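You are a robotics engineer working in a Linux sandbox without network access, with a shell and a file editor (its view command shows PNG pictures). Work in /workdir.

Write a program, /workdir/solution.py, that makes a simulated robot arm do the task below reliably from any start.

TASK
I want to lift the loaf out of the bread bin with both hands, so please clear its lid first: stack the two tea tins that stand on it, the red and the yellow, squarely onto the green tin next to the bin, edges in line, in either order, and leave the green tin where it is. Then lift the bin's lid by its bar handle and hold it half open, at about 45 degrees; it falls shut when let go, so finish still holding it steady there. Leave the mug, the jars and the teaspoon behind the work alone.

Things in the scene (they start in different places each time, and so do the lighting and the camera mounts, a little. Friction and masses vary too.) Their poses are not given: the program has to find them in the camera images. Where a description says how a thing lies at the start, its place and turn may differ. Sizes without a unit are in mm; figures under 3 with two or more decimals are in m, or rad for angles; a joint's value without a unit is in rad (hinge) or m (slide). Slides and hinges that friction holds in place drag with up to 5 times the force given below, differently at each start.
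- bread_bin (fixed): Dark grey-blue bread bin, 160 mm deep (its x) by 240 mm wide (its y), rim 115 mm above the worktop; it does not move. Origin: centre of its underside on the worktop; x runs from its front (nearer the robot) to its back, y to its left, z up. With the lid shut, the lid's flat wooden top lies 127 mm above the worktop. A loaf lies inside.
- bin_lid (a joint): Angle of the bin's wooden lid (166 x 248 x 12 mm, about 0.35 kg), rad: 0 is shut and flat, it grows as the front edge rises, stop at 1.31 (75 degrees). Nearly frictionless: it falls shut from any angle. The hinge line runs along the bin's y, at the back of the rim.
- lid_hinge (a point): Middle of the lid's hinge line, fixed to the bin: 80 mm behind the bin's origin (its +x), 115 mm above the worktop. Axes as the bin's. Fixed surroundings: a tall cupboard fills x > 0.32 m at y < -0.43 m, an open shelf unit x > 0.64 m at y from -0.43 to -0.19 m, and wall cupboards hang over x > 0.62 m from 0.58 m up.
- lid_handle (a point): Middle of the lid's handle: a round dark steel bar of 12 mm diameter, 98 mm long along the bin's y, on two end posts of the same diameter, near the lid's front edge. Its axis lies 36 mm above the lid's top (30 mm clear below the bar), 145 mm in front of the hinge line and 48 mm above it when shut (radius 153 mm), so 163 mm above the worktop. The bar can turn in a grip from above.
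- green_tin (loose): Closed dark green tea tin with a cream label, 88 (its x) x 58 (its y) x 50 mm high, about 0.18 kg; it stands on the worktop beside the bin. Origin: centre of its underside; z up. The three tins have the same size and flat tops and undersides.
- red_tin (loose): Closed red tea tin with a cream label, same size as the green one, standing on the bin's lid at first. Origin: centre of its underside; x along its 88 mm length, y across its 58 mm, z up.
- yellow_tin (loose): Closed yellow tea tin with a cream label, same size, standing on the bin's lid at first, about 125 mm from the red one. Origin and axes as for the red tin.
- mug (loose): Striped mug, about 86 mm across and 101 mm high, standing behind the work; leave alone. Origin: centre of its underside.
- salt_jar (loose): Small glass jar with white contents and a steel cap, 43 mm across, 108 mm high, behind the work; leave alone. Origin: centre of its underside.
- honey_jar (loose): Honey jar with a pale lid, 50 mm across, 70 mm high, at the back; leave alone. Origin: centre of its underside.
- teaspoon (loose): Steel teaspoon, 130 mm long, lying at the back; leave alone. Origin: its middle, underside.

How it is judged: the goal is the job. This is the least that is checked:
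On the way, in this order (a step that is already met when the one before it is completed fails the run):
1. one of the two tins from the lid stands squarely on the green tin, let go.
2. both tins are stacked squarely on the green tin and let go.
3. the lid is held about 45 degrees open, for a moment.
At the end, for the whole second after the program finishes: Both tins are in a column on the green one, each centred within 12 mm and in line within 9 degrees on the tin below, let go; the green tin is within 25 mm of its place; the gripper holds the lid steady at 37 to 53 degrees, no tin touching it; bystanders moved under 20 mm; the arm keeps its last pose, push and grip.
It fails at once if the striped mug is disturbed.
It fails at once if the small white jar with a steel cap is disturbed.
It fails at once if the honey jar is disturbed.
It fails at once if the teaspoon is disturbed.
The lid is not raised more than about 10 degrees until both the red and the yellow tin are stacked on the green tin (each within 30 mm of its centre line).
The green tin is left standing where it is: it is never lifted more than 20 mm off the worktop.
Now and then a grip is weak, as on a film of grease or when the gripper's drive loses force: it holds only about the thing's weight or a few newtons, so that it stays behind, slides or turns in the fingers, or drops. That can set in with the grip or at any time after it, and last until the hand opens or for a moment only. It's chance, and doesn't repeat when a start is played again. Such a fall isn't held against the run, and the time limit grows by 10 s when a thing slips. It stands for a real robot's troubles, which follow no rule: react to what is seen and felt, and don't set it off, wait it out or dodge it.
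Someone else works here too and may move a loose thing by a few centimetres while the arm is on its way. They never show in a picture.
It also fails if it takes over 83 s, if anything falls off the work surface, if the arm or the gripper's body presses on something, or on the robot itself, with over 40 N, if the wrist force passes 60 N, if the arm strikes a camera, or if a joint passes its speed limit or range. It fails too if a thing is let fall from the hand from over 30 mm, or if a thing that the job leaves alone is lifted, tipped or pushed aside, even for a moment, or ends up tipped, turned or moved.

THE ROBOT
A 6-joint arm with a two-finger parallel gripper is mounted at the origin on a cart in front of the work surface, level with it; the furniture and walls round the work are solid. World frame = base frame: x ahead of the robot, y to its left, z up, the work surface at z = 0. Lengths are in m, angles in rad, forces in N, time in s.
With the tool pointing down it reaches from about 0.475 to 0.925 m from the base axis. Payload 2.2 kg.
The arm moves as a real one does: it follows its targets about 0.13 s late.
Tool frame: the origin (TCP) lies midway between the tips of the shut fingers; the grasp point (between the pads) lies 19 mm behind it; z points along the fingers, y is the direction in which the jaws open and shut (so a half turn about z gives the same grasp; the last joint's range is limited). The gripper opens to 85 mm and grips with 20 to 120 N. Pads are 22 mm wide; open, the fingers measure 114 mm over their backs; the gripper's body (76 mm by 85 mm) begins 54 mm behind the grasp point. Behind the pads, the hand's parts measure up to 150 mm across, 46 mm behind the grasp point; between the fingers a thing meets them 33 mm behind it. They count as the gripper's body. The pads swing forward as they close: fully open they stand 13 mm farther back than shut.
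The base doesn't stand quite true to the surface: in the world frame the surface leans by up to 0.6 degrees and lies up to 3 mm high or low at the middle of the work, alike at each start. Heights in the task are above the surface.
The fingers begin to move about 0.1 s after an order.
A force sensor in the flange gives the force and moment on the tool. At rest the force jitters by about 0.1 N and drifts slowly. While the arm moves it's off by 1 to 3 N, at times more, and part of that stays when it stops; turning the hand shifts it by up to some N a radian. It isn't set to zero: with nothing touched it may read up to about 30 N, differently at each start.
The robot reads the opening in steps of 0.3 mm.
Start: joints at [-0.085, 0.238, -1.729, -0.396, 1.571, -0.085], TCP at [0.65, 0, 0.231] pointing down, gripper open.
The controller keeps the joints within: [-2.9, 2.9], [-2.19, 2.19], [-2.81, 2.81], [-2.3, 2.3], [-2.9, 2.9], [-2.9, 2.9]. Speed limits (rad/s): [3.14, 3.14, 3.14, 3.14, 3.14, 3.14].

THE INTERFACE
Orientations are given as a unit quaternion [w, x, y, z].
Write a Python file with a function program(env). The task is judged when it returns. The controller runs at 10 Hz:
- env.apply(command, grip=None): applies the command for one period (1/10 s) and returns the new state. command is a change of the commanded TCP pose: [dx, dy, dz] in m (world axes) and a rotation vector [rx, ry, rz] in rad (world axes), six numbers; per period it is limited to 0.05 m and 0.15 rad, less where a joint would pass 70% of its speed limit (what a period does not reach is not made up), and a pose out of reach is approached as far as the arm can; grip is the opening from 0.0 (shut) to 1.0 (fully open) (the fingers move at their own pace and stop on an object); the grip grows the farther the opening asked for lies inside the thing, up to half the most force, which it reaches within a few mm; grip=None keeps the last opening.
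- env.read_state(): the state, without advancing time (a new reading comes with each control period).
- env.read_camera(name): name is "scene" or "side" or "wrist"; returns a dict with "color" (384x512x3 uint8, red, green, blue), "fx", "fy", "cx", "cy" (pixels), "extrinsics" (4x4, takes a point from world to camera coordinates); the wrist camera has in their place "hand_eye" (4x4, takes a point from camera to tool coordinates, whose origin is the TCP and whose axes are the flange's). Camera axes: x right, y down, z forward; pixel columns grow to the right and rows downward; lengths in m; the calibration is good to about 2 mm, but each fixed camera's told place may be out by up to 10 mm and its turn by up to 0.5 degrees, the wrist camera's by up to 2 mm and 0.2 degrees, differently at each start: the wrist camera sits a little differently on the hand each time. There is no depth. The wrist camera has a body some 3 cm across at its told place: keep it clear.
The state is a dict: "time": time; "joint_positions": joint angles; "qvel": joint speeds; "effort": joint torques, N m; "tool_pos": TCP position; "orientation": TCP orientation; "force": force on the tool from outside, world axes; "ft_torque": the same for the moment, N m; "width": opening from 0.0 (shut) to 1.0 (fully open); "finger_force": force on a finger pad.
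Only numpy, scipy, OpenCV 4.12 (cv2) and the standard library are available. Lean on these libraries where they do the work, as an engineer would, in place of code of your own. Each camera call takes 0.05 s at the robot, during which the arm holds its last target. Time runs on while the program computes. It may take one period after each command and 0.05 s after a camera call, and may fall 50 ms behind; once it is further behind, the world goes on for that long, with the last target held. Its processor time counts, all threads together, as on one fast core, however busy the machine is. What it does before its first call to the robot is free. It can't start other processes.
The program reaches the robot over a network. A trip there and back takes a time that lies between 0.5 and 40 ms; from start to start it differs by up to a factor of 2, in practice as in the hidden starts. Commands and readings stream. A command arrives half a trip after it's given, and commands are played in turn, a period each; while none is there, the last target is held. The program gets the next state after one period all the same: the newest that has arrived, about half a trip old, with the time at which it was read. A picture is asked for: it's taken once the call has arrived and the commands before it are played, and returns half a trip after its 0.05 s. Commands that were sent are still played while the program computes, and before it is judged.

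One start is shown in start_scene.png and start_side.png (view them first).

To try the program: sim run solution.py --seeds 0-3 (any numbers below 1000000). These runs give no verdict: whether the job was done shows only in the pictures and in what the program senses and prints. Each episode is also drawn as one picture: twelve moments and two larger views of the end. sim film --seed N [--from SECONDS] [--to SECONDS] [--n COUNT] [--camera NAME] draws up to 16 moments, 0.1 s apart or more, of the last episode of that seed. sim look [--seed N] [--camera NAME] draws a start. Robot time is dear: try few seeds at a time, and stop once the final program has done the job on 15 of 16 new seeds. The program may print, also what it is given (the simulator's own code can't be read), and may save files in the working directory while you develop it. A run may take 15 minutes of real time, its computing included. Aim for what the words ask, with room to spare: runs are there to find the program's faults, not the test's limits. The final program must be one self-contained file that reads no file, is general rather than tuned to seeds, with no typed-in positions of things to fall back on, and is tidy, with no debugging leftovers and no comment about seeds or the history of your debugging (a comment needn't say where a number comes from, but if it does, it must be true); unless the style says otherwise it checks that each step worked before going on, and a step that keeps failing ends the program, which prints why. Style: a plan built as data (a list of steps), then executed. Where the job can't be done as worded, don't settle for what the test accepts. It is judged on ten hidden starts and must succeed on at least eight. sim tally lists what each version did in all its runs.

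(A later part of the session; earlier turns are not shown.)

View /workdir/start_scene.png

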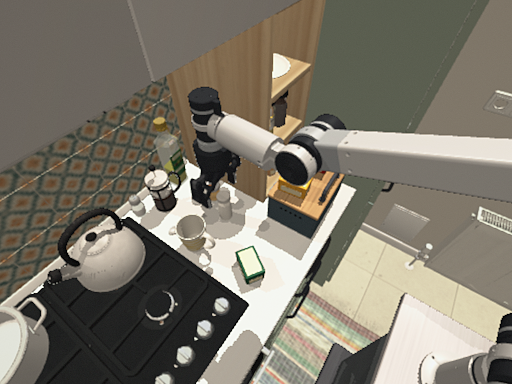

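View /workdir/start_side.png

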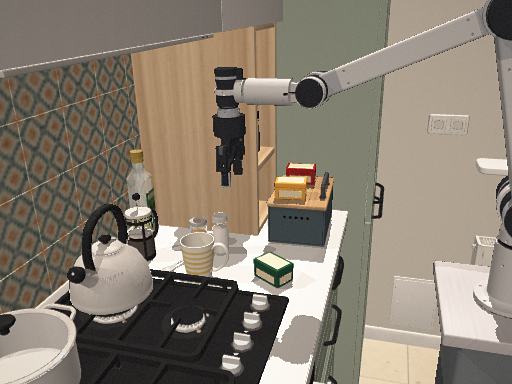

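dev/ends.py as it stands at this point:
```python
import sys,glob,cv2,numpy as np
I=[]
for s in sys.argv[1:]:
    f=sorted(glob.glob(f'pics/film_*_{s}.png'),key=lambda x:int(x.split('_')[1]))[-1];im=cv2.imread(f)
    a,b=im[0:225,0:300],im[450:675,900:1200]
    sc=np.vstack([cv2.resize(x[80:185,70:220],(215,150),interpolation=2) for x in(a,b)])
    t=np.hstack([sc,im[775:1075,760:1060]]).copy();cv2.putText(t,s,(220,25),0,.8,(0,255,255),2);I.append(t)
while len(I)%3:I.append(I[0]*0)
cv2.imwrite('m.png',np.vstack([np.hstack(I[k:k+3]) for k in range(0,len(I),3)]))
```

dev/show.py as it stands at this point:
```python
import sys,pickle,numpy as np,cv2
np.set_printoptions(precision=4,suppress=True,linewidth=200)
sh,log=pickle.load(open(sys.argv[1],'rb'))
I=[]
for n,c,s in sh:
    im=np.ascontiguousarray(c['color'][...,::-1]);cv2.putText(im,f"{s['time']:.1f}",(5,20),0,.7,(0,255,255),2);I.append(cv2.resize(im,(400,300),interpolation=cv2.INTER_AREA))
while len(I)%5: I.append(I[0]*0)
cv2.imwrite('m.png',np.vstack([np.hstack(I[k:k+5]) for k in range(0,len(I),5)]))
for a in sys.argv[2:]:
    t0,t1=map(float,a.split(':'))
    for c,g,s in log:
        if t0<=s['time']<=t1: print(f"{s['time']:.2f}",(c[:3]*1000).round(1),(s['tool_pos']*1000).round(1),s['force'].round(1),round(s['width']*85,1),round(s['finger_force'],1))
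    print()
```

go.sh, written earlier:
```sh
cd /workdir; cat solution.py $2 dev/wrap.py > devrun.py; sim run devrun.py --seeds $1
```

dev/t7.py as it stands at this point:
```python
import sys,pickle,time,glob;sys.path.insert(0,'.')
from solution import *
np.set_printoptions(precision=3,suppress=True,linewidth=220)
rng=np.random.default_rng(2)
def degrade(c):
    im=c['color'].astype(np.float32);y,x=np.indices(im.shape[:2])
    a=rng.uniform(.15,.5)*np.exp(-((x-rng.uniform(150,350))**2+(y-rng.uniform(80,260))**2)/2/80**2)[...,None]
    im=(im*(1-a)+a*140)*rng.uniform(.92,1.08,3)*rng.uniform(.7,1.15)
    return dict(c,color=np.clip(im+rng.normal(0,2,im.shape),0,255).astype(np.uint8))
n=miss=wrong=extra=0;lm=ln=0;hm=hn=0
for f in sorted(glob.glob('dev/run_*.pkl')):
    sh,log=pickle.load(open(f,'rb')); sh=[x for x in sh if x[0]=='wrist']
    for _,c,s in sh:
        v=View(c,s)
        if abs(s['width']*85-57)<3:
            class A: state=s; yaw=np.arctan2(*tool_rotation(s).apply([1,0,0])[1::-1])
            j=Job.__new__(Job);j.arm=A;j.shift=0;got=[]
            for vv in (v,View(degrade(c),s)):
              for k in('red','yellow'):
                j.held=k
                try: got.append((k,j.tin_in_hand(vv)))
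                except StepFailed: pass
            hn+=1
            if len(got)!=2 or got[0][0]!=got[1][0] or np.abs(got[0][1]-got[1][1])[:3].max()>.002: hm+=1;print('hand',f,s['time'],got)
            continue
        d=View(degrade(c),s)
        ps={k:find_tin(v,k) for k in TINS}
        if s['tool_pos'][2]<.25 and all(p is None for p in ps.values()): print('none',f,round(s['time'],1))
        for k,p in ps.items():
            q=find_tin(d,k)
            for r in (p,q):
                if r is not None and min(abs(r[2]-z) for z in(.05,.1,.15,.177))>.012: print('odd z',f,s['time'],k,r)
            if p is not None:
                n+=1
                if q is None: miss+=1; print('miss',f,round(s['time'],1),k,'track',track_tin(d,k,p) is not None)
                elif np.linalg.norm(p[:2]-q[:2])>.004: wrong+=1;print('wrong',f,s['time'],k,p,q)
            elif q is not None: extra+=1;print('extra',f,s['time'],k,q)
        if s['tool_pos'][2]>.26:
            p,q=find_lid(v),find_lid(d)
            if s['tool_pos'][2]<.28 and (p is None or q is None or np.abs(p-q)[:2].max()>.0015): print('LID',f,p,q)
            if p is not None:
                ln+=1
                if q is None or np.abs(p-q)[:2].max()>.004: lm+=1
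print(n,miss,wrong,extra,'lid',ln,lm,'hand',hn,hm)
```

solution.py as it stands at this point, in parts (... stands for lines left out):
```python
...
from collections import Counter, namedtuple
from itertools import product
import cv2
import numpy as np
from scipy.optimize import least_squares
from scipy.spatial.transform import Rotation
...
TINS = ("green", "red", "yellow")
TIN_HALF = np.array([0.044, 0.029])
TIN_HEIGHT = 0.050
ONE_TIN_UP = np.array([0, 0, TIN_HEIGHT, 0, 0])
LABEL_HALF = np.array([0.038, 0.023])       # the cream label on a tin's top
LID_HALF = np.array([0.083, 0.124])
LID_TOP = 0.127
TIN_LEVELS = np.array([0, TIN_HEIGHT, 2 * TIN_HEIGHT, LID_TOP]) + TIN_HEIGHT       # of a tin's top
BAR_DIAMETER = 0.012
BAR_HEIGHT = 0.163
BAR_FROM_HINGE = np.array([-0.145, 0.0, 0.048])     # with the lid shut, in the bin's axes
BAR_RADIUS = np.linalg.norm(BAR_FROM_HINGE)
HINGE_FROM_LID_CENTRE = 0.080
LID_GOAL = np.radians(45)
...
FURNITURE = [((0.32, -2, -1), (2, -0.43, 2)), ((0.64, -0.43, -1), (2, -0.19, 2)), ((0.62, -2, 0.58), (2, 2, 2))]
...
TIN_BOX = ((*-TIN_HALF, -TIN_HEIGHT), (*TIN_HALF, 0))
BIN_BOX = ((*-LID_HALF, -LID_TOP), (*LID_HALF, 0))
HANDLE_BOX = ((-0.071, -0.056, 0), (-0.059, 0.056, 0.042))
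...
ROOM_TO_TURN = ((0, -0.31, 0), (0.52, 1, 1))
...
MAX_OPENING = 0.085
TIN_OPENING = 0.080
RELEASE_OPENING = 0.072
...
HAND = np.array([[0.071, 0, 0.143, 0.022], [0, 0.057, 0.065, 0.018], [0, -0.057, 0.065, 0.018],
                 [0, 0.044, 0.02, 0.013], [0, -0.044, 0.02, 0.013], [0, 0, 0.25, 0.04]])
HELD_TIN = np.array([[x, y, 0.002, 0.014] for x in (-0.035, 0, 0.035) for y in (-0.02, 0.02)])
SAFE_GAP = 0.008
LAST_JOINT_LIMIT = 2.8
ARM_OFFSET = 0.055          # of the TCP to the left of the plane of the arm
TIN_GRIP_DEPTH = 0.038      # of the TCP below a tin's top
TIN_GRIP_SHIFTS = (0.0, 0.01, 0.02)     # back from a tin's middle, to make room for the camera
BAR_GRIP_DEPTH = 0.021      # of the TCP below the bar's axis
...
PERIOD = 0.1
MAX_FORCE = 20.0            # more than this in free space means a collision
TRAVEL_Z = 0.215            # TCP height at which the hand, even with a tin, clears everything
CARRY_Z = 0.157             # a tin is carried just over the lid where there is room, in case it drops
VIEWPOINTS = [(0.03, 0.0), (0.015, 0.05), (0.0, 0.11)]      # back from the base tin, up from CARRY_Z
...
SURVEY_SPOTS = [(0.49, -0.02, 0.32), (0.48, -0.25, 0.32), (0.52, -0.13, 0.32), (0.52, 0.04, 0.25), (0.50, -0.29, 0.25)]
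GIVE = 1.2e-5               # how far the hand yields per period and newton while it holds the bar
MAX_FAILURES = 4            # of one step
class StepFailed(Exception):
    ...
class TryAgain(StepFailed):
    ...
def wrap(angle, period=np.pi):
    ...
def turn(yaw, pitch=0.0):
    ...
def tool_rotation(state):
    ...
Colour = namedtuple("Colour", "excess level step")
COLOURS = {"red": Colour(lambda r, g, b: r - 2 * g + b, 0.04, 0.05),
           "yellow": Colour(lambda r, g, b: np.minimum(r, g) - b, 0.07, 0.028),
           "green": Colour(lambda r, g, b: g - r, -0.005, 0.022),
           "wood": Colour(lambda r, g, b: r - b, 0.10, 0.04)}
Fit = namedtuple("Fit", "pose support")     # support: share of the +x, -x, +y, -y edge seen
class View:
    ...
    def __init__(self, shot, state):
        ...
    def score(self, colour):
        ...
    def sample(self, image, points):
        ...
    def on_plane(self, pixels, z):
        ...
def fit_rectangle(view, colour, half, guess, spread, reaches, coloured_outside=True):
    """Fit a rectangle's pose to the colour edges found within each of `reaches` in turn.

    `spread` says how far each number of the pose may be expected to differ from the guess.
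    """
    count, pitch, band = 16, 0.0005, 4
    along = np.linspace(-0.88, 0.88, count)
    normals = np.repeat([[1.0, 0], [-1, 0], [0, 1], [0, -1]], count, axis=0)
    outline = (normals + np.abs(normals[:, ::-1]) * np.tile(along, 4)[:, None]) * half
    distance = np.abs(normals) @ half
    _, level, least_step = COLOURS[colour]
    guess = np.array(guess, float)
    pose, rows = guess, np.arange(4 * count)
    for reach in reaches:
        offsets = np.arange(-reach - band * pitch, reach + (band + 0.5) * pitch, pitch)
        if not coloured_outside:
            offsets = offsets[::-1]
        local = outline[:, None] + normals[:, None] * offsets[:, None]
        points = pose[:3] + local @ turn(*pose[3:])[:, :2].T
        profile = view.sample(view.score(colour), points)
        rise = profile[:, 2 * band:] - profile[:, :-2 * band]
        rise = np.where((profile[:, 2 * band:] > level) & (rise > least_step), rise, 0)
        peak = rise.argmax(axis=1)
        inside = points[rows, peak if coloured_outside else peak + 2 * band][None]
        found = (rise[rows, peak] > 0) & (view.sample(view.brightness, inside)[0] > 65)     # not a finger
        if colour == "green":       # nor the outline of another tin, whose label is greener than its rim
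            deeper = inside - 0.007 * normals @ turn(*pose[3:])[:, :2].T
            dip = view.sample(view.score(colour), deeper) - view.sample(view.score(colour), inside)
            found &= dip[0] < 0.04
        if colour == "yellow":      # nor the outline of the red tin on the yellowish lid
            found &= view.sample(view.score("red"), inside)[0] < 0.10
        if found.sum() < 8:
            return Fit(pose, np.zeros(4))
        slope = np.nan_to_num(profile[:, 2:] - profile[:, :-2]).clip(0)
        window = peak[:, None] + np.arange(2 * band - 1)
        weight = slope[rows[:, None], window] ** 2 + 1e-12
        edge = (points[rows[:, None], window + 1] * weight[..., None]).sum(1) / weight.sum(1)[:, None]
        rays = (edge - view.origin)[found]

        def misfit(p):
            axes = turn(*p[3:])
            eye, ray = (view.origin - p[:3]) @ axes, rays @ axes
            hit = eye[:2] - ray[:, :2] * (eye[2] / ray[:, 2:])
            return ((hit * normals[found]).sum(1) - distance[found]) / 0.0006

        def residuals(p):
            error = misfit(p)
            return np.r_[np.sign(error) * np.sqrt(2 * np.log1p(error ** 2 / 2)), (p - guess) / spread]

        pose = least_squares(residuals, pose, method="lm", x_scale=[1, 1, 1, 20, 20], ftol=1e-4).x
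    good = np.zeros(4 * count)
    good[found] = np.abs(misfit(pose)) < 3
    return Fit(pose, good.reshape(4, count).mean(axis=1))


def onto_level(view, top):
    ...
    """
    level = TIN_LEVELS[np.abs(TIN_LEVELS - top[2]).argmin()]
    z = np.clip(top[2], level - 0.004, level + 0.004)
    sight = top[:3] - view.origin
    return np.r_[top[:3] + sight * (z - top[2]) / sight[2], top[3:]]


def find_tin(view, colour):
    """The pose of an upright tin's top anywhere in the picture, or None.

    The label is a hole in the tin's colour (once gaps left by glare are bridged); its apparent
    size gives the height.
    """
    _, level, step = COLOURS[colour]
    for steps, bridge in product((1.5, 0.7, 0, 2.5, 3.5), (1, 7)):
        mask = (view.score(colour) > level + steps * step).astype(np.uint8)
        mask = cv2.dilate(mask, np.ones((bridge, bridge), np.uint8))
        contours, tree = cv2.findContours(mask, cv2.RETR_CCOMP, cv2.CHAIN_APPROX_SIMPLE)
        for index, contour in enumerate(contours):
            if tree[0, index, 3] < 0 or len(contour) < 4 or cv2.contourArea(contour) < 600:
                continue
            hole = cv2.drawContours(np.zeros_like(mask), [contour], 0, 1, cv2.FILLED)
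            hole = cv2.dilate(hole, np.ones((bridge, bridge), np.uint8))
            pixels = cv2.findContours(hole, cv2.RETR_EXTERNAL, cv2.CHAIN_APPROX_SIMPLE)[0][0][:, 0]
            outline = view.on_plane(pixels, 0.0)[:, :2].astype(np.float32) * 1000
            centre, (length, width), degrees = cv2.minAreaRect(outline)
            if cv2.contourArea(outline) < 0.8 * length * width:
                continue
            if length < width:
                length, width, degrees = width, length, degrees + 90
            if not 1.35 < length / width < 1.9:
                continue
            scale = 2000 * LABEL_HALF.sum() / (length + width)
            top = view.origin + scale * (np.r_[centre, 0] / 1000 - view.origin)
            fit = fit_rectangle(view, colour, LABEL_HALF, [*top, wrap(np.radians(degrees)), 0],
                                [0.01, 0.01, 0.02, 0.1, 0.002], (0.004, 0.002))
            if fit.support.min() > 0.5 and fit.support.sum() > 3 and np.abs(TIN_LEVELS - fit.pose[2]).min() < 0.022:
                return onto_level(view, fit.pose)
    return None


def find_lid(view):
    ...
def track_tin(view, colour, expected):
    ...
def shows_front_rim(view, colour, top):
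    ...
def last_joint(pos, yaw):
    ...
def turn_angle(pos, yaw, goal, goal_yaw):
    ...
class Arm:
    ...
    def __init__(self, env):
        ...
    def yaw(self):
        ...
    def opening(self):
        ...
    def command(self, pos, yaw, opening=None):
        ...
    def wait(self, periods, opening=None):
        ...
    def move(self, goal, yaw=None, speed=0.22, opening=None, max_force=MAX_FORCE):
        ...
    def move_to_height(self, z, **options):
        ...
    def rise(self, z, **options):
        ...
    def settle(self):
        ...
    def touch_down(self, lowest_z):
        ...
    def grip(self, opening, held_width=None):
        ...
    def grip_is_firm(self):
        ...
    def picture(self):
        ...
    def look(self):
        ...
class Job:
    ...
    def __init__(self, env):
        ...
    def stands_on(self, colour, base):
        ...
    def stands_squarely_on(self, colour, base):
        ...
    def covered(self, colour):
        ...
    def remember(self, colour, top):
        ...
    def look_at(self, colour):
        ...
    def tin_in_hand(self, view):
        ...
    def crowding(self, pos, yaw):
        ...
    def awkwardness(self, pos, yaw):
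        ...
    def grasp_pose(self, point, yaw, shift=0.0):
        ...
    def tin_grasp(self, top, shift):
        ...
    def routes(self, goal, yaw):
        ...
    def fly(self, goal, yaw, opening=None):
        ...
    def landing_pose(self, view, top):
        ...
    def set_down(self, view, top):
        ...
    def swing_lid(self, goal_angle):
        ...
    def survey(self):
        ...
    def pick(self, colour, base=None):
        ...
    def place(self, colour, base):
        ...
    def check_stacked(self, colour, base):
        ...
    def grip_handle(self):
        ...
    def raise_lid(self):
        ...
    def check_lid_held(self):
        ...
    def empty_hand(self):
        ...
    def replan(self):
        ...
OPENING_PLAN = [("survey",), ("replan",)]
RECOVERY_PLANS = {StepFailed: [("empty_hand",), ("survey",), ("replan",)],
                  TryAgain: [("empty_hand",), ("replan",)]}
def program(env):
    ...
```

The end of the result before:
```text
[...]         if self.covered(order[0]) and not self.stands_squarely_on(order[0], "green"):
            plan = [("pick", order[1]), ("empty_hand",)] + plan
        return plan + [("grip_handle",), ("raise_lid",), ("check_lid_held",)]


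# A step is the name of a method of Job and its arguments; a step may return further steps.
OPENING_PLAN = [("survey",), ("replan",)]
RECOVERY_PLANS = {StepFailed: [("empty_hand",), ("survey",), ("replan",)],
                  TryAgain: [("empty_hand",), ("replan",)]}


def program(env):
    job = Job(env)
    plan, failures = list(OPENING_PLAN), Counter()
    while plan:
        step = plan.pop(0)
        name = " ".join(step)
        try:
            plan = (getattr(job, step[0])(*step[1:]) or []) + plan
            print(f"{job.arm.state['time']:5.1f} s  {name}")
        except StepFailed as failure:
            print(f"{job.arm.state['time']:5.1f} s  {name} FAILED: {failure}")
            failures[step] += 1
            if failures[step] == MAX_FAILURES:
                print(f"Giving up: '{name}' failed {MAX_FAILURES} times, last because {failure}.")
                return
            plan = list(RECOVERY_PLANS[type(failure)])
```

```bash
cd /workdir; python3 - <<'E'
s=open('solution.py').read()
a=s.index("            if fit.support.min() > 0.5 and fit.support.sum() > 3");b=s.index("                return onto_level(view, fit.pose)")
s=s[:a]+'''            if (fit.support.min() > 0.5 and fit.support.sum() > 3 and is_plain(view, fit.pose)
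                    and np.abs(TIN_LEVELS - fit.pose[2]).min() < 0.022):
'''+s[b:]
s=s.replace("def find_tin(",'''def is_plain(view, top):
    """Whether a label at this pose is of one hue all over, unlike a patch of a patterned thing."""
    grid = (np.indices((15, 15)).transpose(1, 2, 0) / 7 - 1) * 0.8 * LABEL_HALF
    hue = view.sample(view.score("red"), top[:3] + grid @ turn(top[3])[:, :2].T)
    return np.ptp(np.nanpercentile(hue, [10, 90])) < 0.06


def find_tin(''')
s=s.replace("count, pitch, band = 16","count, spacing, band = 16").replace("np.arange(-reach - band * pitch, reach + (band + 0.5) * pitch, pitch)","np.arange(-reach - band * spacing, reach + (band + 0.5) * spacing, spacing)")
open('solution.py','w').write(s)
E
cat > dev/t13.py <<'E'
import sys;sys.path.insert(0,'.')
import solution as S
exec(open('dev/t7.py').read().split('n=miss=')[0])
L=[]
def ip(view,top):
    grid=(np.indices((15,15)).transpose(1,2,0)/7-1)*.8*LABEL_HALF
    hue=view.sample(view.score("red"),top[:3]+grid@turn(top[3])[:,:2].T);L.append((top[0],np.ptp(np.nanpercentile(hue,[10,90]))));return True
S.is_plain=ip
for f in sorted(glob.glob('dev/run_*.pkl')):
    for n,c,s in pickle.load(open(f,'rb'))[0]:
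        if n=='wrist' and abs(s['width']*85-57)>3:
            for cc in [c]+[degrade(c) for i in range(4 if s['tool_pos'][2]>.26 else 1)]:
                v=View(cc,s);[find_tin(v,k) for k in TINS]
L=np.array(L);print(len(L),np.percentile(L[L[:,0]>.44,1],[50,90,99,100]),L[L[:,0]<.44])
E
python3 dev/t13.py
```

```text
1457 [0.012 0.029 0.051 0.066] [[0.354 0.132]
 [0.354 0.132]
 [0.354 0.125]
 [0.354 0.125]]
```

```bash
cd /workdir; sed -i 's/\[10, 90\])) < 0.06/[10, 90])) < 0.085/' solution.py; sim run solution.py --seeds 200-207 | tee val2.txt | grep -E "^seed.*: |peaks|FAIL|Giving|held at|Error|Trace"; python3 dev/ends.py $(seq 200 207)
```

View /workdir/m.png

```text
seed 200: ran (41.08 s)
  peaks (forces smoothed over 0.04 s; joint_speed as a share of its limit): {'wrist_N': 22.05, 'joint_speed': 0.44}
    The lid is held at 45 degrees.
seed 201: ran (42.2 s)
  peaks (forces smoothed over 0.04 s; joint_speed as a share of its limit): {'wrist_N': 22.59, 'joint_speed': 0.43}
    The lid is held at 45 degrees.
seed 202: ran (42.63 s)
  peaks (forces smoothed over 0.04 s; joint_speed as a share of its limit): {'wrist_N': 22.25, 'joint_speed': 0.42}
    The lid is held at 45 degrees.
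seed 203: ran (42.59 s)
  peaks (forces smoothed over 0.04 s; joint_speed as a share of its limit): {'wrist_N': 22.69, 'joint_speed': 0.6}
    The lid is held at 44 degrees.
seed 204: ran (40.57 s)
  peaks (forces smoothed over 0.04 s; joint_speed as a share of its limit): {'wrist_N': 21.01, 'joint_speed': 0.44}
    The lid is held at 45 degrees.
seed 205: ran (51.58 s)
  peaks (forces smoothed over 0.04 s; joint_speed as a share of its limit): {'wrist_N': 24.1, 'joint_speed': 0.43}
     21.0 s  pick red yellow FAILED: the grip on the red tin is weak
    The lid is held at 45 degrees.
seed 206: ran (41.08 s)
  peaks (forces smoothed over 0.04 s; joint_speed as a share of its limit): {'wrist_N': 24.8, 'joint_speed': 0.44}
    The lid is held at 44 degrees.
seed 207: ran (47.45 s)
  peaks (forces smoothed over 0.04 s; joint_speed as a share of its limit): {'wrist_N': 21.4, 'joint_speed': 0.59}
    The lid is held at 45 degrees.
seed 200 drawn, picture: /workdir/pics/film_44_200.png
seed 201 drawn, picture: /workdir/pics/film_44_201.png
seed 202 drawn, picture: /workdir/pics/film_44_202.png
seed 203 drawn, picture: /workdir/pics/film_44_203.png
seed 204 drawn, picture: /workdir/pics/film_44_204.png
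seed 205 drawn, picture: /workdir/pics/film_44_205.png
seed 206 drawn, picture: /workdir/pics/film_44_206.png
seed 207 drawn, picture: /workdir/pics/film_44_207.png
```

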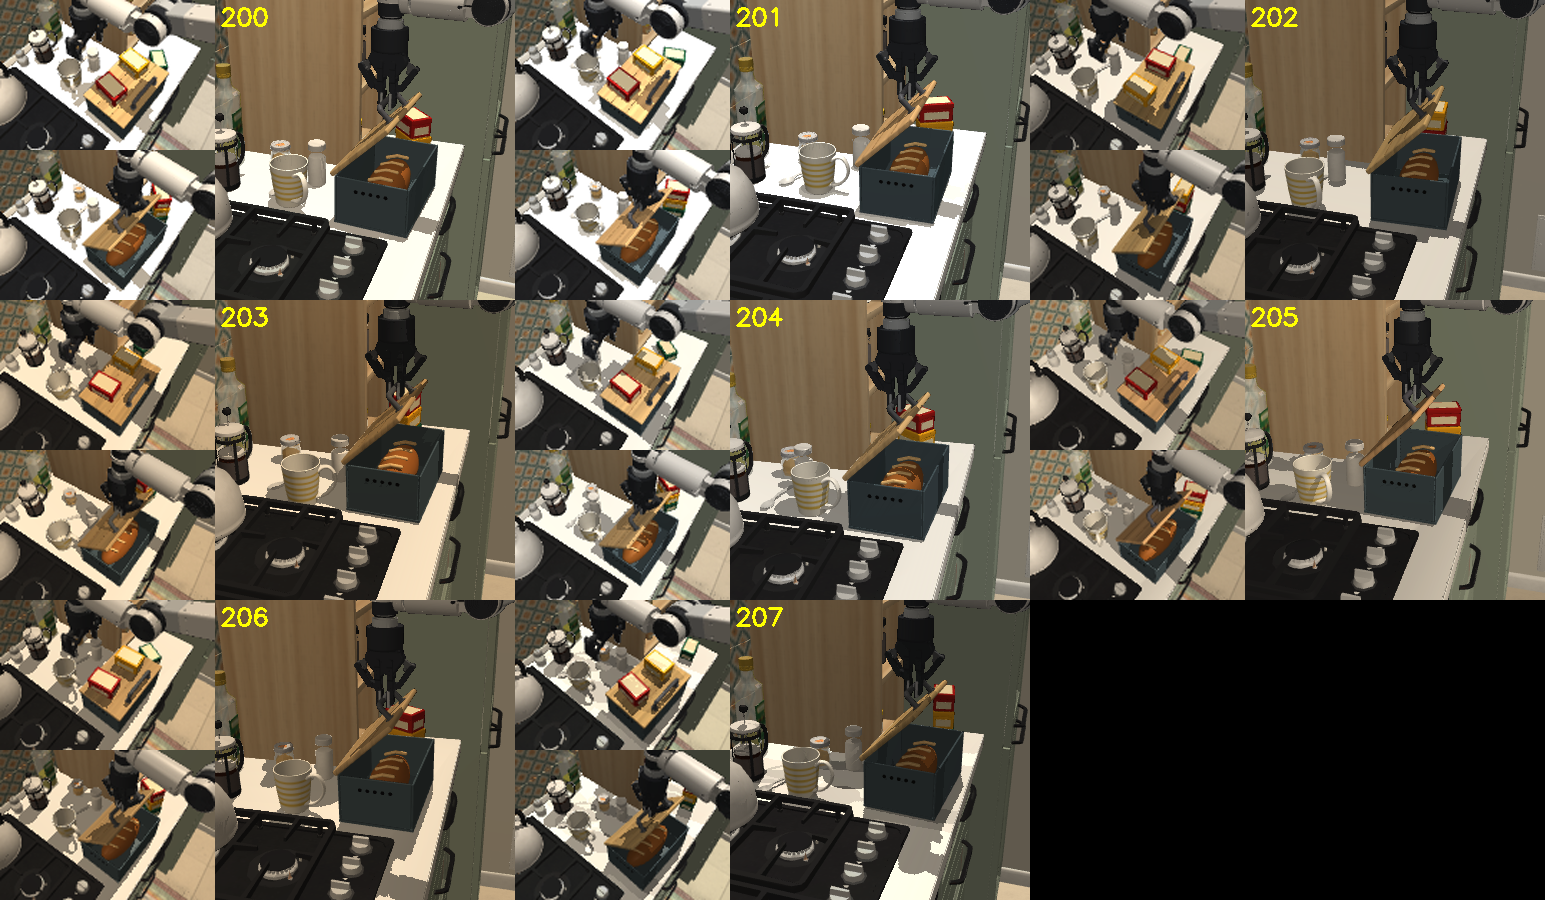

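```bash
cd /workdir; sim run solution.py --seeds 208-215 | tee val3.txt | grep -E "^seed.*: ran|peaks|FAIL|Giving|held at|Error|Trace"; python3 dev/ends.py $(seq 208 215)
```

View /workdir/m.png

```text
seed 208: ran (49.08 s)
  peaks (forces smoothed over 0.04 s; joint_speed as a share of its limit): {'wrist_N': 23.46, 'joint_speed': 0.42}
    The lid is held at 44 degrees.
seed 209: ran (42.74 s)
  peaks (forces smoothed over 0.04 s; joint_speed as a share of its limit): {'wrist_N': 22.58, 'joint_speed': 0.43}
    The lid is held at 44 degrees.
seed 210: ran (44.56 s)
  peaks (forces smoothed over 0.04 s; joint_speed as a share of its limit): {'wrist_N': 25.57, 'joint_speed': 0.43}
    The lid is held at 44 degrees.
seed 211: ran (55.14 s)
  peaks (forces smoothed over 0.04 s; joint_speed as a share of its limit): {'wrist_N': 25.93, 'joint_speed': 0.42}
     13.5 s  check_stacked red green FAILED: the red tin does not stand squarely on the green one
    The lid is held at 44 degrees.
seed 212: ran (48.93 s)
  peaks (forces smoothed over 0.04 s; joint_speed as a share of its limit): {'wrist_N': 23.1, 'joint_speed': 0.6}
    The lid is held at 45 degrees.
seed 213: ran (46.6 s)
  peaks (forces smoothed over 0.04 s; joint_speed as a share of its limit): {'wrist_N': 24.78, 'joint_speed': 0.44}
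    The lid is held at 44 degrees.
seed 214: ran (44.01 s)
  peaks (forces smoothed over 0.04 s; joint_speed as a share of its limit): {'wrist_N': 24.91, 'joint_speed': 0.52}
    The lid is held at 44 degrees.
seed 215: ran (41.85 s)
  peaks (forces smoothed over 0.04 s; joint_speed as a share of its limit): {'wrist_N': 23.67, 'joint_speed': 0.43}
    The lid is held at 45 degrees.
```

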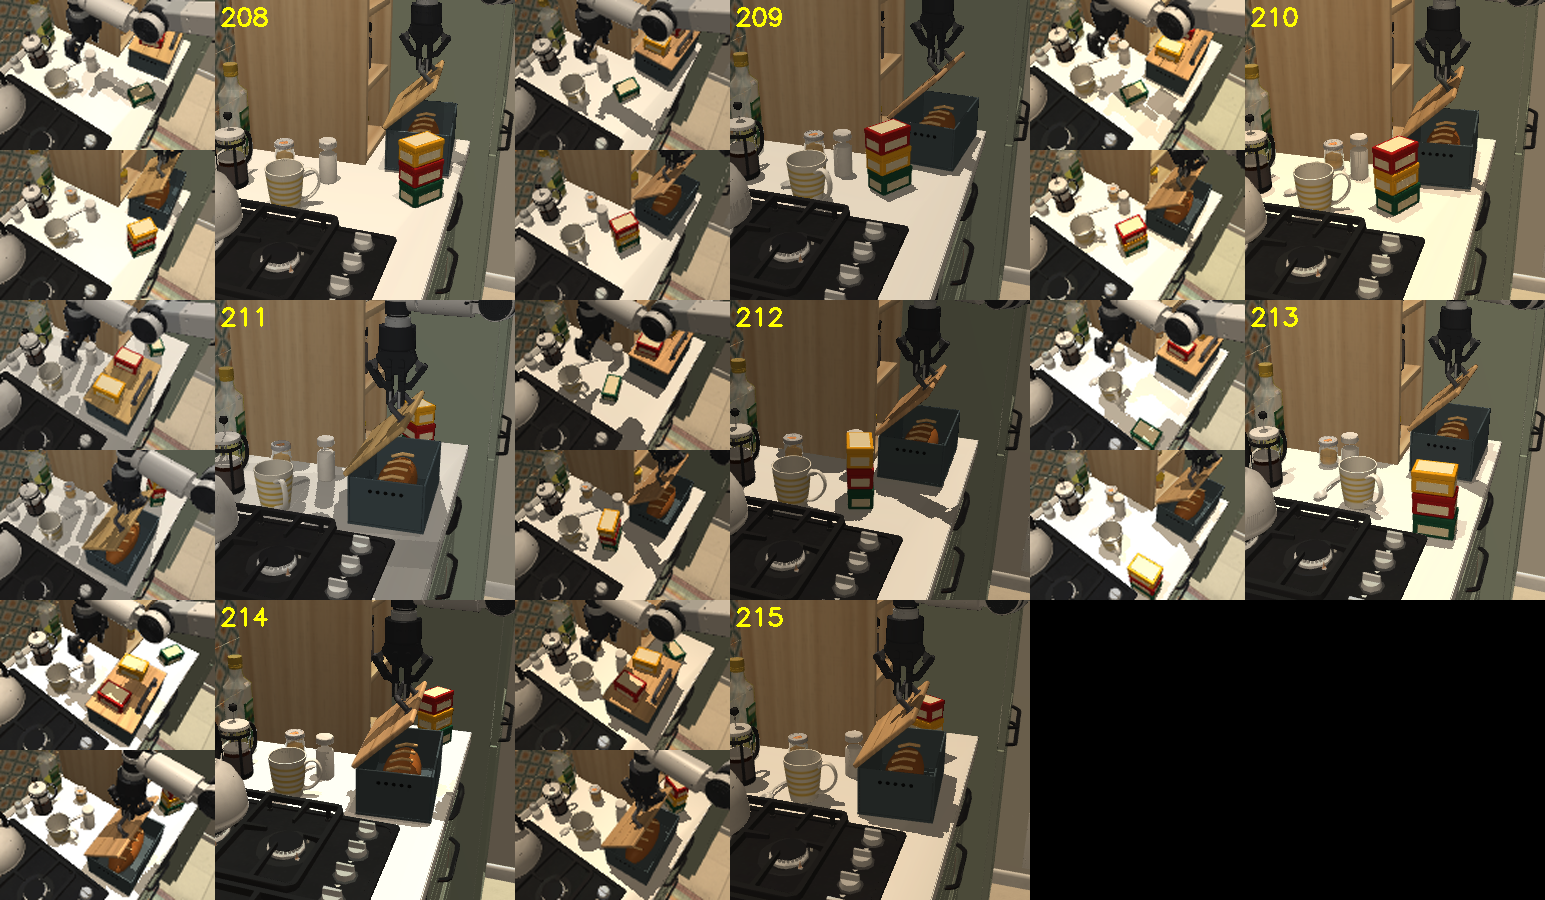

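```bash
cd /workdir; grep -A16 "^seed 211: ran" val3.txt; sim film --seed 211 --from 7.5 --to 13.5 --n 16 --camera wrist; cp $(ls -t pics/part*|head -1) m.png; sim tally; python3 -m pyflakes solution.py 2>&1 | head; grep -n -i -E "seed|debug|open\(" solution.py
```

View /workdir/m.png

```text
seed 211: ran (55.14 s)
  peaks (forces smoothed over 0.04 s; joint_speed as a share of its limit): {'wrist_N': 25.93, 'joint_speed': 0.42}
  printed:
      1.9 s  survey
      1.9 s  replan
      6.3 s  pick red green
     12.4 s  place red green
     13.5 s  check_stacked red green FAILED: the red tin does not stand squarely on the green one
     14.4 s  empty_hand
     14.4 s  replan
     19.3 s  pick red green
     25.4 s  place red green
     26.5 s  check_stacked red green
     32.2 s  pick yellow red
     38.0 s  place yellow red
     39.1 s  check_stacked yellow red
     48.0 s  grip_handle
picture: /workdir/pics/part_3_211.png
versions 1-1: 2 runs
version 2, devrun.py: 2 runs, on seeds 0-1; peak wrist force 53 N, highest fall 0 mm, largest shift of a thing to be left alone 0 mm
version 3, devrun.py: 6 runs, on seeds 2-7; peak wrist force 38 N, highest fall 0 mm, largest shift of a thing to be left alone 0 mm
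version 4, devrun.py: 1 runs, on seeds 8; peak wrist force 24 N, highest fall 0 mm, largest shift of a thing to be left alone 0 mm
version 5, devrun.py: 1 runs, on seeds 9; peak wrist force 17 N, highest fall 0 mm, largest shift of a thing to be left alone 0 mm
version 6, devrun.py: 4 runs, on seeds 10-13; peak wrist force 23 N, highest fall 0 mm, largest shift of a thing to be left alone 0 mm
version 7, devrun.py: 3 runs, on seeds 14-16; peak wrist force 25 N, highest fall 852 mm, largest shift of a thing to be left alone 19 mm
version 8, devrun.py: 1 runs, on seeds 14; peak wrist force 4 N, highest fall 65 mm, largest shift of a thing to be left alone 4 mm
version 9, devrun.py: 5 runs, on seeds 15-19; peak wrist force 29 N, highest fall 0 mm, largest shift of a thing to be left alone 0 mm
version 10, devrun.py: 2 runs, on seeds 4,15; peak wrist force 26 N, highest fall 0 mm, largest shift of a thing to be left alone 0 mm
version 11, solution.py: 8 runs, on seeds 100-107; peak wrist force 27 N, highest fall 0 mm, largest shift of a thing to be left alone 0 mm
version 12, devrun.py: 1 runs, on seeds 106; peak wrist force 9 N, highest fall 0 mm, largest shift of a thing to be left alone 0 mm
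version 13, solution.py as it stands: 16 runs, on seeds 200-215; peak wrist force 26 N, highest fall 0 mm, largest shift of a thing to be left alone 0 mm
```

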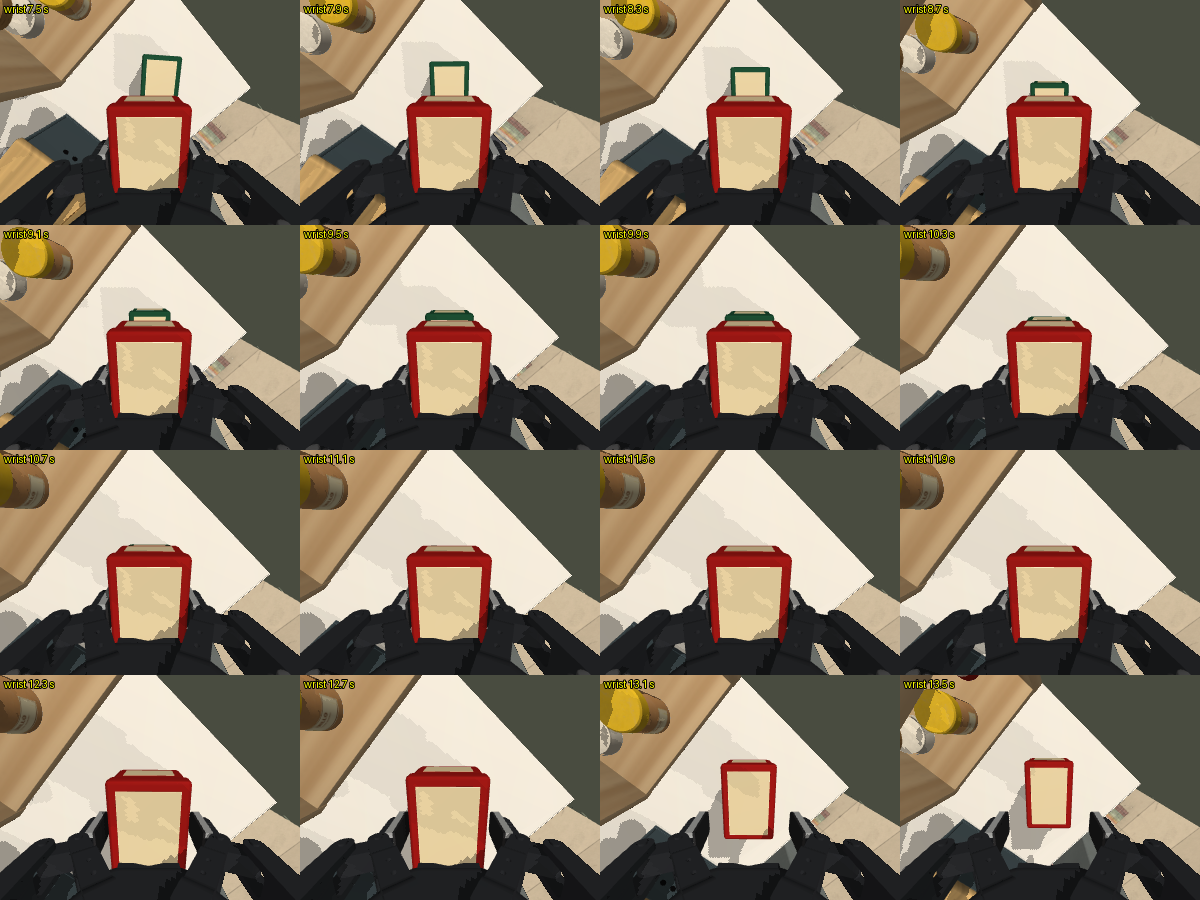

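```bash
cd /workdir; cat > dev/f5.py <<'E'

_cs=Job.check_stacked
def _stop(s,c,b):
    try: _cs(s,c,b)
    finally: print(s.tins[c]-s.tins[b])
    raise StepFailed('stop')
Job.check_stacked=_stop; MAX_FAILURES=1
E
bash dev/go.sh 211 dev/f5.py; python3 dev/show.py $(ls -t dev/run_*|head -1) 9.3:13.2
```

```text
seed 211: ran (15.01 s)
  peaks (forces smoothed over 0.04 s; joint_speed as a share of its limit): {'wrist_N': 8.94, 'joint_speed': 0.22}
  printed:
           2.0 find_tin ['green'] [ 0.5232 -0.3179  0.054  -0.8401  0.0005]
           2.0 find_tin ['red'] [ 0.5416 -0.1002  0.1794  0.0313 -0.0001]
           2.0 find_tin ['yellow'] [0.5378 0.0259 0.1753 0.1049 0.    ]
           2.0 find_lid [] [ 0.5188 -0.0388  0.1253  0.0286 -0.0003]
      2.0 s  survey
      2.0 s  replan
           3.4 find_tin ['red'] [ 0.5411 -0.1001  0.1783  0.0335  0.0004]
           4.4 find_tin ['red'] [ 0.5407 -0.1002  0.178   0.0312  0.0007]
           5.7 tin_in_hand [] [-0.0013  0.0007  0.0363 -0.0027  0.0212]
           6.5 tin_in_hand [] [-0.0011  0.0006  0.0362 -0.0034  0.0194]
      6.5 s  pick red green
           8.0 track_tin ['green'] [ 0.5237 -0.3186  0.054  -0.8404  0.0005]
           8.0 tin_in_hand [] [-0.0015  0.0006  0.0366 -0.0058  0.0569]
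           9.6 tin_in_hand [] [-0.0012  0.0006  0.0362 -0.0047  0.0247]
     12.3 s  place red green
           13.4 find_tin ['red'] [ 0.5257 -0.3198  0.1029 -0.8396  0.0002]
    [ 0.002  -0.0011  0.0489  0.0009 -0.0002]
     13.4 s  check_stacked red green FAILED: stop
    Giving up: 'check_stacked red green' failed 1 times, last because stop.
    dev/run_22164503.pkl
seed 211 drawn, picture: /workdir/pics/film_53_211.png
1 run
9.32 [ 0.   0.  -9.6] [ 526.8 -322.7  124.8] [-2.5 -6.3 -4.9] 57.2 64.4
9.42 [ 0.   0.  -3.5] [ 526.5 -322.5  113.8] [-2.5 -5.6 -5.6] 57.2 64.4
9.52 [0. 0. 0.] [ 526.2 -322.3  107.4] [-2.9 -5.7 -6.1] 57.2 64.4
9.62 [0. 0. 0.] [ 526.3 -322.4  105.6] [-3.2 -6.5 -5.2] 57.2 64.4
9.79 [-0.1  0.1 -1. ] [ 526.4 -322.4  105.5] [-2.5 -5.9 -5. ] 57.2 64.4
9.89 [-0.2  0.2 -2.8] [ 526.4 -322.4  104.7] [-3.  -6.3 -5.4] 57.2 64.4
9.99 [-0.3  0.3 -4.3] [ 526.2 -322.2  102.6] [-3.9 -5.7 -5. ] 57.2 64.4
10.09 [-0.3  0.4 -5.2] [ 525.8 -322.    98.9] [-2.4 -5.  -5.4] 57.2 64.4
10.19 [-0.4  0.4 -5.5] [ 525.4 -321.7   94.1] [-2.3 -5.5 -5. ] 57.2 64.4
10.29 [-0.3  0.4 -5.2] [ 524.9 -321.3   88.6] [-3.1 -6.  -5. ] 57.2 64.4
10.39 [-0.3  0.3 -4.3] [ 524.5 -321.    83.3] [-3.4 -5.  -4.7] 57.2 64.4
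10.49 [-0.2  0.2 -2.8] [ 524.1 -320.7   78.7] [-3.  -5.8 -5.2] 57.2 64.4
10.59 [-0.1  0.1 -1. ] [ 523.8 -320.5   75.3] [-2.7 -5.8 -5.1] 57.2 64.4
10.69 [0. 0. 0.] [ 523.7 -320.4   73.6] [-3.5 -6.  -4.5] 57.2 64.4
10.79 [0. 0. 0.] [ 523.9 -320.4   73.2] [-3.3 -5.4 -4. ] 57.2 64.4
10.89 [ 0.  0. -1.] [ 524.1 -320.2   73.2] [-2.9 -5.4 -4.5] 57.2 64.4
10.99 [ 0.  0. -1.] [ 524.1 -320.1   72.6] [-3.2 -5.3 -4.8] 57.2 64.4
11.09 [ 0.  0. -1.] [ 524.1 -320.    71.6] [-2.9 -5.9 -5.6] 57.2 64.4
11.19 [ 0.  0. -1.] [ 524.1 -319.9   70.5] [-3.2 -5.  -5. ] 57.2 64.4
11.29 [ 0.  0. -1.] [ 524.1 -319.9   69.5] [-3.6 -4.8 -5.2] 57.2 64.4
11.39 [ 0.  0. -1.] [ 524.1 -319.9   68.5] [-3.3 -5.7 -5.8] 57.2 64.4
11.49 [ 0.  0. -1.] [ 524.1 -319.9   67.5] [-3.5 -5.6 -5.3] 57.2 64.4
11.59 [ 0.  0. -1.] [ 524.1 -319.9   66.5] [-3.9 -5.4 -3.5] 57.2 64.5
11.69 [ 0.  0. -1.] [ 524.7 -320.4   66.4] [-3.6 -5.  -1.1] 57.2 64.7
11.79 [ 0.  0. -1.] [ 525.3 -320.8   66.4] [-4.6 -4.9  2.1] 57.2 65.2
11.89 [0. 0. 2.] [ 525.7 -321.1   66.3] [-3.8 -4.6  5.9] 57.2 65.7
11.99 [0. 0. 0.] [ 525.7 -321.1   66.3] [-3.5 -4.7  5.7] 57.2 65.6
12.09 [0. 0. 0.] [ 524.5 -320.1   64.8] [-3.3 -4.6 -3. ] 66.3 0.0
12.19 [0. 0. 0.] [ 524.3 -319.9   64.6] [-3.  -4.3 -3.2] 72.0 0.0
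12.29 [0. 0. 0.] [ 524.1 -319.9   64.4] [-3.1 -5.3 -2.6] 72.0 0.0
12.39 [0.  0.  3.4] [ 524.  -319.8   64.3] [-2.5 -5.9 -2.8] 72.0 0.0
12.49 [0.  0.  9.7] [ 523.1 -319.1   65.1] [-3.4 -5.1 -3.4] 72.0 0.0
12.59 [ 0.   0.  14.5] [ 521.9 -318.3   71. ] [-3.8 -5.7 -4.6] 72.0 0.0
12.69 [ 0.   0.  17.1] [ 522.5 -318.7   84. ] [-2.8 -6.2 -3.1] 72.0 0.0
12.79 [ 0.   0.  17.1] [ 522.9 -319.    99.9] [-2.7 -6.2 -3.8] 72.0 0.0
12.89 [ 0.   0.  14.5] [ 523.1 -319.2  116.8] [-3.6 -5.5 -3.6] 72.0 0.0
12.99 [0.  0.  9.7] [ 523.3 -319.3  132.3] [-4.  -5.5 -4.3] 72.0 0.0
13.09 [0.  0.  3.4] [ 523.5 -319.4  144.2] [-3.2 -5.7 -3.1] 72.0 0.0
13.19 [0. 0. 0.] [ 523.7 -319.5  150.9] [-3.  -6.3 -3.5] 72.0 0.0
```

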